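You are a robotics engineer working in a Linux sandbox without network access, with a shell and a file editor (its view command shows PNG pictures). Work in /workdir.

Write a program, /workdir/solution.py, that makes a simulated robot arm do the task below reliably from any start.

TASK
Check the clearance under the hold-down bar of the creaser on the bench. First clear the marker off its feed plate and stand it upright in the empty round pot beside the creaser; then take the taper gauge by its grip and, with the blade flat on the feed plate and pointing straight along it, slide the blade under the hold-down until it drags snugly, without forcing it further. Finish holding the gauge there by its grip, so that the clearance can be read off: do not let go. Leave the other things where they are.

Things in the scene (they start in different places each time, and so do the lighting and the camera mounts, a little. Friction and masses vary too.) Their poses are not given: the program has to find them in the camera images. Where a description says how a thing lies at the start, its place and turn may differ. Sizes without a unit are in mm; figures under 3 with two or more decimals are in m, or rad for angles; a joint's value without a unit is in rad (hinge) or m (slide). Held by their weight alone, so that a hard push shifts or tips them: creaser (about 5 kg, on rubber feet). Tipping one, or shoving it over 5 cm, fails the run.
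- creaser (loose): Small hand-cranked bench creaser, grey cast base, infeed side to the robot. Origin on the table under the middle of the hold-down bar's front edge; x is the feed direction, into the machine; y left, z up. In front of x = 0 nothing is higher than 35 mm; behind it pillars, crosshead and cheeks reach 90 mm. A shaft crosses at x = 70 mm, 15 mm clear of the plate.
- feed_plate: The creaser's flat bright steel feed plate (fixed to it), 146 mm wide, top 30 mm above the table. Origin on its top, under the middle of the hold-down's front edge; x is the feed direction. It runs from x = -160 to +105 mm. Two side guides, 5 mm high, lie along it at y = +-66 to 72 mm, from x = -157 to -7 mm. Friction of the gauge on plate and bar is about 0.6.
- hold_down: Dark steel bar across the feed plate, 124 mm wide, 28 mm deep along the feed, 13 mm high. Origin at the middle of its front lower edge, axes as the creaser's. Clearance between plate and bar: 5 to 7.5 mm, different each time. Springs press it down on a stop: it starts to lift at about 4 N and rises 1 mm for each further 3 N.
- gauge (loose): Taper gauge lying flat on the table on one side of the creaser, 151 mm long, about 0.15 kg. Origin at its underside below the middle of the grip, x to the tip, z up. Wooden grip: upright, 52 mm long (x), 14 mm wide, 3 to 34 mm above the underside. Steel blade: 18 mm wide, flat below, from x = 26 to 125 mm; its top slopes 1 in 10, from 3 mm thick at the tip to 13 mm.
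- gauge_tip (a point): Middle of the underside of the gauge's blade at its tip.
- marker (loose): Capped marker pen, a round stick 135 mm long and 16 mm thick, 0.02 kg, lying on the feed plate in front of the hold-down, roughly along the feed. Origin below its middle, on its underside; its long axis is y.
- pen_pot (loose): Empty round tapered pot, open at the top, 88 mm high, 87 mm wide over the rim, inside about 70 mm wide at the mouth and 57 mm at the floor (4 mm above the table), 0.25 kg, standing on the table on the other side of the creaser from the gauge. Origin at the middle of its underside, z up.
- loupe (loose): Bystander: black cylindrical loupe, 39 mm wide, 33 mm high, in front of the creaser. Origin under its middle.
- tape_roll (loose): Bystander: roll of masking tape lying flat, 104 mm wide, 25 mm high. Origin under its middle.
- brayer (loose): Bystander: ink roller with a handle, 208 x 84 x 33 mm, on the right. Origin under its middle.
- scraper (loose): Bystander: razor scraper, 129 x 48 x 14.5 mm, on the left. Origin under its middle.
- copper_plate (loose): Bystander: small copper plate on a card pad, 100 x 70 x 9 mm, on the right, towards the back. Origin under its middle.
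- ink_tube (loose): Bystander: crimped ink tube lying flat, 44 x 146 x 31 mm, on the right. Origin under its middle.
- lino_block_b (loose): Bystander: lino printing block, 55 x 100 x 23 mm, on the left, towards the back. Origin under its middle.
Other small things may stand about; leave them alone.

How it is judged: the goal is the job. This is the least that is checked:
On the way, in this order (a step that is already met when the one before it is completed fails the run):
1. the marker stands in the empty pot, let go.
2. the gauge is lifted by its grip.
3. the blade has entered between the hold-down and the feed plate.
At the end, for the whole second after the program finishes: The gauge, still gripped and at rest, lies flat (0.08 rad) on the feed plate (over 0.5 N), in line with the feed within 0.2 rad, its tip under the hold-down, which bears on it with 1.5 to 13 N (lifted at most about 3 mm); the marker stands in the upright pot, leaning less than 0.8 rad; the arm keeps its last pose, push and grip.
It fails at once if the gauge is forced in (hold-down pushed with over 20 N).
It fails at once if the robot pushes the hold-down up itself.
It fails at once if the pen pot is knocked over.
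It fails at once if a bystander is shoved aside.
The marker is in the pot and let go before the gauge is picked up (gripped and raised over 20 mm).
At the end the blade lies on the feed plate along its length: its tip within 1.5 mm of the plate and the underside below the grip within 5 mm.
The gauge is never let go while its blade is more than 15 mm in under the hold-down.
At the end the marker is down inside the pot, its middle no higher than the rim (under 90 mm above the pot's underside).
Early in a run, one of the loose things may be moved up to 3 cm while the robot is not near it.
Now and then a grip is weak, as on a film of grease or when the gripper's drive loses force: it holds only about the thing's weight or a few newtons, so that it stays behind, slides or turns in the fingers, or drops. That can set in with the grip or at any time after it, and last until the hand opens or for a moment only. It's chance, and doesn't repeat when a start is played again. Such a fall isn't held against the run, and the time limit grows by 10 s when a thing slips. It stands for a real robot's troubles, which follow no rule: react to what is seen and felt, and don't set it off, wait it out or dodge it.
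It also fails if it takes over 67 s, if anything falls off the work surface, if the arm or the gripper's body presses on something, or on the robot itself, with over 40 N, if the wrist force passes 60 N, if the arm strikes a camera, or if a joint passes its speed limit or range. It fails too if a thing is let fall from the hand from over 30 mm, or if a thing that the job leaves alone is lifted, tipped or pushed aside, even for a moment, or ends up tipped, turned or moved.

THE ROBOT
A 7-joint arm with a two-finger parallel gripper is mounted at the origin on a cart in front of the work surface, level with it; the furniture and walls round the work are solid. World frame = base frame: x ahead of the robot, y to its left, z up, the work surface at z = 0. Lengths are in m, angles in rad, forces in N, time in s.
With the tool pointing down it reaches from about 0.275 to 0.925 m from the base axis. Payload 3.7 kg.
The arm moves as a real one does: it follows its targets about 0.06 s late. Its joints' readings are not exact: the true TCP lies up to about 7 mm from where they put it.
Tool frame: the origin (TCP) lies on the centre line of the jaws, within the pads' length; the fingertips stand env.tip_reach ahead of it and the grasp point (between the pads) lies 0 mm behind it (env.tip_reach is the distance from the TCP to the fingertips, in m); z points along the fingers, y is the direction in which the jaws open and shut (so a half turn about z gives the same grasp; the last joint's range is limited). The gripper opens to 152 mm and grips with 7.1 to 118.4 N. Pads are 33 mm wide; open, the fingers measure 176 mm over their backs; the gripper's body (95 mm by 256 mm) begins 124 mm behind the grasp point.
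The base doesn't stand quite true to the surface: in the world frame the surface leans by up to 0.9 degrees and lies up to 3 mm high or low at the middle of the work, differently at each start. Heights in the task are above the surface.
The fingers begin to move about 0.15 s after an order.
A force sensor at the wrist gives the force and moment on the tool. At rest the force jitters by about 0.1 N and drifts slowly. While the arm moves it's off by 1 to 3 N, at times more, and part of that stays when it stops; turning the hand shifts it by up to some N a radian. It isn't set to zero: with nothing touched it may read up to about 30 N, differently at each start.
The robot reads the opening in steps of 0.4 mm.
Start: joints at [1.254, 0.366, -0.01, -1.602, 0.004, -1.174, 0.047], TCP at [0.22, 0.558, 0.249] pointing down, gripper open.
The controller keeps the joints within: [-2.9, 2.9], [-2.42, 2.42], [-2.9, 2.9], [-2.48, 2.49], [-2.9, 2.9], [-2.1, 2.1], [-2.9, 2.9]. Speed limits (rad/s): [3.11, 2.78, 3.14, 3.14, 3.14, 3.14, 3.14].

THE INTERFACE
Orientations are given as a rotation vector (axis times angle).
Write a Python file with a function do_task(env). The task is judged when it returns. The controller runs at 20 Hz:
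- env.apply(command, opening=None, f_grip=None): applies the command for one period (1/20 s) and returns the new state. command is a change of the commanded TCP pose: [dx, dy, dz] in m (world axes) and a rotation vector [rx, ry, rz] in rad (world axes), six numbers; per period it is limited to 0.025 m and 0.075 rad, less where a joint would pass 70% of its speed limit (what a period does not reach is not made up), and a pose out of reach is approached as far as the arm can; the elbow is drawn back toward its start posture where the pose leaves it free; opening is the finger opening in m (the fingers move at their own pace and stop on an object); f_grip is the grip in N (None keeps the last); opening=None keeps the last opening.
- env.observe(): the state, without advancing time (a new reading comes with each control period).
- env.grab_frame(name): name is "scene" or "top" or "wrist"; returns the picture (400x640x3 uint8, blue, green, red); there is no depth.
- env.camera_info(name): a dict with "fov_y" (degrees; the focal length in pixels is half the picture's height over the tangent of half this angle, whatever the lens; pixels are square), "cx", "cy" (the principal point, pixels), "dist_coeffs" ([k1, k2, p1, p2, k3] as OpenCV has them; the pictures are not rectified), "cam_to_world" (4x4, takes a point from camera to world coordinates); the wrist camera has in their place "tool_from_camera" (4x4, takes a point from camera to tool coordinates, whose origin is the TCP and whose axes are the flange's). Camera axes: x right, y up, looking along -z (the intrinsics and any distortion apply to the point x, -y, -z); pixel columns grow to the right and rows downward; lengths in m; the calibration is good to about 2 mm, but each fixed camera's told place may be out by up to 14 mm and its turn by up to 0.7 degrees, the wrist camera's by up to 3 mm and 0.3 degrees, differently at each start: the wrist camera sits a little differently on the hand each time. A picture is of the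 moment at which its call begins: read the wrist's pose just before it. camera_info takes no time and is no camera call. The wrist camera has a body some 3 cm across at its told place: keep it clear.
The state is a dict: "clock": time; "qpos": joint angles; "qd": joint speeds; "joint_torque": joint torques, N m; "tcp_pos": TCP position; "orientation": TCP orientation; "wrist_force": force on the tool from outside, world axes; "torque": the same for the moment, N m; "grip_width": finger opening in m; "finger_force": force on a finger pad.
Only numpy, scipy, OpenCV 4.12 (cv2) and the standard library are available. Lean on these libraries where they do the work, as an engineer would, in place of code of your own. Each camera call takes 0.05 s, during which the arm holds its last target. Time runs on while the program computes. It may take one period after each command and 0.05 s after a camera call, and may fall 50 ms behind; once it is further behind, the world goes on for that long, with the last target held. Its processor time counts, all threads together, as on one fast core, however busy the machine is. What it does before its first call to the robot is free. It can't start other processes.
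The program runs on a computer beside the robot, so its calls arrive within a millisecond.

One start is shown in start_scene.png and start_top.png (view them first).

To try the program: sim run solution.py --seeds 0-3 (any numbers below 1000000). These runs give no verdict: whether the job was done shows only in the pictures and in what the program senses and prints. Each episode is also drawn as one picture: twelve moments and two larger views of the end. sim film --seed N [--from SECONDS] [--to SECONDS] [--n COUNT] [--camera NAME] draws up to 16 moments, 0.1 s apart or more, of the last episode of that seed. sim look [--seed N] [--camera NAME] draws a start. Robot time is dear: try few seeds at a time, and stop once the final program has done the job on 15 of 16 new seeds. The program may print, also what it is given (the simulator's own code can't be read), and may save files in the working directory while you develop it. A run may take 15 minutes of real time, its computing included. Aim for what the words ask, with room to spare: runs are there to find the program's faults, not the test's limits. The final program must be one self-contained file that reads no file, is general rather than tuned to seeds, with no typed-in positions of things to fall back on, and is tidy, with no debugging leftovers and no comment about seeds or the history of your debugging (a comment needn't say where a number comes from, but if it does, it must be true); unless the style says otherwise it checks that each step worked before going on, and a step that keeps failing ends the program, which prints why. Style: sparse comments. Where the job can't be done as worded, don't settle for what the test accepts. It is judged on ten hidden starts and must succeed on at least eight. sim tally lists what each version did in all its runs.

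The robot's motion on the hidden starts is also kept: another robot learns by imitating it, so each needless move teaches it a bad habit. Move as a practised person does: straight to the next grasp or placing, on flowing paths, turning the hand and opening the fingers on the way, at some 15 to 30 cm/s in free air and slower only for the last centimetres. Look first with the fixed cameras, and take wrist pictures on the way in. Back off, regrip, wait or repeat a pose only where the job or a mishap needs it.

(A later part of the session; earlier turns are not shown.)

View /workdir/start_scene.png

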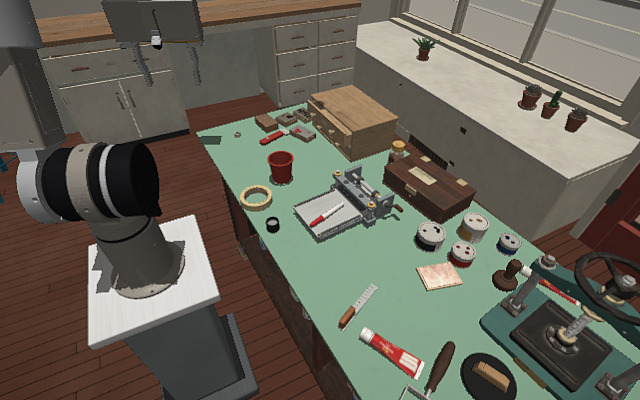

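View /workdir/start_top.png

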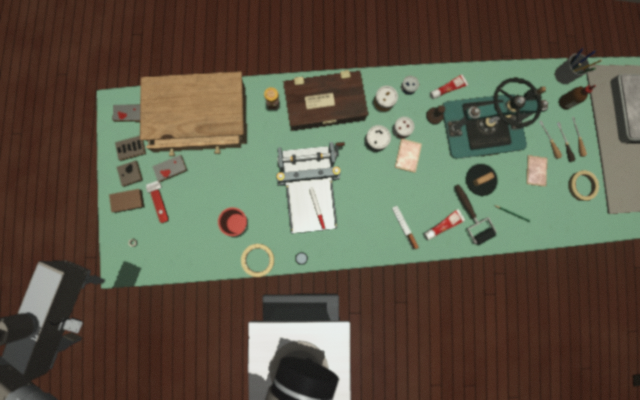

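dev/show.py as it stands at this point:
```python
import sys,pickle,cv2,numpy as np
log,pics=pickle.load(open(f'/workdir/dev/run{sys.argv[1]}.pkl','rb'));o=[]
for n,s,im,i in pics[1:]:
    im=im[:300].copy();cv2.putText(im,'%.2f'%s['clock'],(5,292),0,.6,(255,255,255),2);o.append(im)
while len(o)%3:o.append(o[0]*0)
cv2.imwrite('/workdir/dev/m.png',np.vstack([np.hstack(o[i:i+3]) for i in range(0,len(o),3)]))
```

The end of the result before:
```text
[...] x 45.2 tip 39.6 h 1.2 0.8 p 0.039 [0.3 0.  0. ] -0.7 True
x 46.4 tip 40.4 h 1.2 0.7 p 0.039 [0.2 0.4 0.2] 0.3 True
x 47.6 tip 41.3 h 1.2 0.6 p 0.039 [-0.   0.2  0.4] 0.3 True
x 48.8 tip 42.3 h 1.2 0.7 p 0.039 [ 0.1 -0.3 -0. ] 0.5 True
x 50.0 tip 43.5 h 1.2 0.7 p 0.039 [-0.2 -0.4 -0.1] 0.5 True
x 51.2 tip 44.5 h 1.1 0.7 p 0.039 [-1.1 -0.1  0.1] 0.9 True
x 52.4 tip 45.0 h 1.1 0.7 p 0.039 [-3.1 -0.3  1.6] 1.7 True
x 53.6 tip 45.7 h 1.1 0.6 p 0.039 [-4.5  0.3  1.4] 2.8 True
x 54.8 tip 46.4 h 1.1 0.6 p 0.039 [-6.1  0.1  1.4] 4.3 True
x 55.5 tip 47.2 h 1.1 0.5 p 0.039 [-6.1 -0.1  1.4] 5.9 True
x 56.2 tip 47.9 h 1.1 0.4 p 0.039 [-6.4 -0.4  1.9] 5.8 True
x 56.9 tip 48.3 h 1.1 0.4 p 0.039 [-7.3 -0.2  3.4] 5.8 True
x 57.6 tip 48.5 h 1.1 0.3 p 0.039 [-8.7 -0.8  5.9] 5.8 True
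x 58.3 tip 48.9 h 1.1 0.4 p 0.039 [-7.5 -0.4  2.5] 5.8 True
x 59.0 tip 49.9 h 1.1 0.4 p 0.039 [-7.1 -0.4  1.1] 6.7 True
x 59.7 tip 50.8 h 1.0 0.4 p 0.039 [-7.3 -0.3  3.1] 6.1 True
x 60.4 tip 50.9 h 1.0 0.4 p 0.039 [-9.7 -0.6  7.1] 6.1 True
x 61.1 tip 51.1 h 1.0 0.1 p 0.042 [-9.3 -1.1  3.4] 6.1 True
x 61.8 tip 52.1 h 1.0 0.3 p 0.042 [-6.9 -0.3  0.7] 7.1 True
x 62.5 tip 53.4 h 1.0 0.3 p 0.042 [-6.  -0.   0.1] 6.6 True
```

```bash
cd /workdir; python3 dev/show.py 3; python3 - <<'E'
import pickle,numpy as np
np.set_printoptions(precision=1,suppress=True,linewidth=200)
log,pics=pickle.load(open('dev/run3.pkl','rb'))
for l in log:
    if 14.4<l['clock']<16.4: print(round(l['clock'],2),l['tcp_pos']*1e3,l['wrist_force'],(l['torque']*100),round(l['grip_width']*1e3,1),round(l['finger_force'],1))
E
```

View /workdir/dev/m.png

```text
14.45 [ 397.2 -210.6   76.1] [ 3.8  0.4 -1.4] [ 0.2 -4.  -0. ] 14.0 40.0
14.5 [ 390.7 -200.2   76.6] [ 4.   0.1 -1.3] [ 0.7 -5.5 -0.6] 14.0 40.0
14.55 [ 384.4 -189.5   77. ] [ 3.7 -0.7 -1. ] [-3.6 -2.2  0.1] 14.0 40.0
14.6 [ 378.3 -178.5   77.4] [ 3.7 -1.9 -1. ] [-5.6 -1.5  0.9] 14.0 40.0
14.7 [ 370.7 -162.4   78.5] [ 3.7 -3.5  0.1] [-37.3  -6.3   0.4] 14.0 40.0
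14.75 [ 369.  -155.5   78.2] [ 6.3 -3.2 -0.5] [-53.4 -35.9   0. ] 14.0 40.0
14.8 [ 364.1 -143.8   77.4] [ 4.2 -2.5 -1.4] [-13.8  -9.3   0.9] 14.0 40.0
14.9 [ 356.7 -125.4   77.5] [ 3.  -5.2 -0.6] [-48.6  -1.1  -0.1] 14.0 15.0
14.95 [ 355.6 -117.1   77.2] [ 5.8 -3.5 -1. ] [-40.7 -33.7  -0.5] 14.0 15.0
15.0 [ 352.  -105.    76.6] [ 4.1 -1.3 -1.9] [-11.9  -7.7   0.8] 14.0 15.0
15.05 [348.  -91.5  76.2] [ 1.9 -1.6 -1.3] [1.  6.3 0.3] 14.0 15.0
15.1 [345.2 -78.2  75.8] [3.1 1.1 1. ] [19.8  2.4  0.1] 14.0 15.0
15.15 [343.7 -66.2  75.2] [3.9 2.5 0.7] [28.6 -2.6 -0.1] 14.0 15.0
15.2 [343.  -56.5  74.4] [ 3.3  1.9 -0.1] [24.9 -3.7 -2.2] 14.0 15.0
15.25 [343.  -49.3  73.6] [ 2.9  1.8 -1.8] [25.9 -7.2 -0.8] 14.0 15.0
15.3 [343.5 -44.2  73.2] [ 3.4 -1.8 -0.9] [-10.8  -6.1  -1.3] 14.0 15.0
15.35 [344.3 -39.   72.8] [ 3.8 -1.4 -1.2] [-20.6  -4.9  -1.8] 14.0 15.0
15.4 [345.4 -32.7  72.4] [ 3.9  0.9 -1.7] [ 1.5 -4.4 -1.2] 14.0 15.0
15.45 [346.7 -26.7  71.8] [2.4 0.3 0.1] [ 5.  -0.1 -1.8] 14.0 15.0
15.5 [348.1 -21.6  70.6] [4.8 1.2 0.4] [15.7 -9.4 -2.5] 14.0 15.0
15.55 [348.5 -18.2  68.3] [ 5.2  1.7 -0.7] [ 23.5 -16.6  -1.1] 14.0 15.0
15.6 [347.9 -16.8  65.3] [ 2.5  0.8 -2.3] [ 8.1 11.2 -2.2] 14.0 15.0
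15.65 [348.6 -16.2  62.8] [ 3.6  0.1 -0.9] [2.1 9.3 0.9] 14.0 15.0
15.7 [350.9 -15.9  61.1] [ 4.7 -0.8 -1.4] [-0.6 -4.3 -1.1] 14.0 15.0
15.75 [353.6 -15.4  59.9] [ 5.2 -0.3 -1.3] [  5.1 -22.8   0.7] 14.0 15.0
15.8 [355.2 -15.   59.4] [ 4.2 -0.  -1.2] [ 5.8 -9.3  0.4] 14.0 15.0
15.85 [356.5 -15.2  59.3] [ 3.4 -0.3 -1.1] [ 3.3 -5.   0.8] 14.0 15.0
15.9 [357.9 -15.5  59.2] [ 3.4 -0.3 -0.8] [ 2.3 -5.9  0.9] 14.0 15.0
15.95 [359.4 -15.8  59. ] [ 3.4 -0.4 -0.3] [-0.3  0.9  1. ] 14.0 15.0
16.0 [361.2 -15.9  58.7] [ 4.3 -0.7 -0.9] [ 0.9 -6.5  1. ] 14.0 15.0
16.05 [362.8 -16.   58.3] [ 3.5 -0.6 -1.3] [ 1.9 -6.4  1.7] 14.0 15.0
16.1 [364.1 -16.   57.8] [ 3.5 -0.2 -1.5] [ 2.1 -6.   0.9] 14.0 15.0
16.15 [365.3 -16.   57.4] [ 2.9 -0.6  1.1] [-2.  17.4  0.4] 14.0 15.0
16.2 [366.4 -15.9  56.9] [ 2.7 -0.3  1.2] [ 5.9 22.3  2.2] 14.0 15.0
16.25 [367.7 -15.9  56.6] [ 2.7 -0.3  1.5] [ 6.6 27.7  2.4] 14.0 15.0
16.3 [369.1 -15.8  56.3] [ 2.6 -0.5  1.5] [ 1.7 27.1 -0.2] 14.0 15.0
16.35 [370.6 -15.8  56.2] [ 2.7 -0.5  0.8] [ 3.3 24.8  1.2] 14.0 15.0
```

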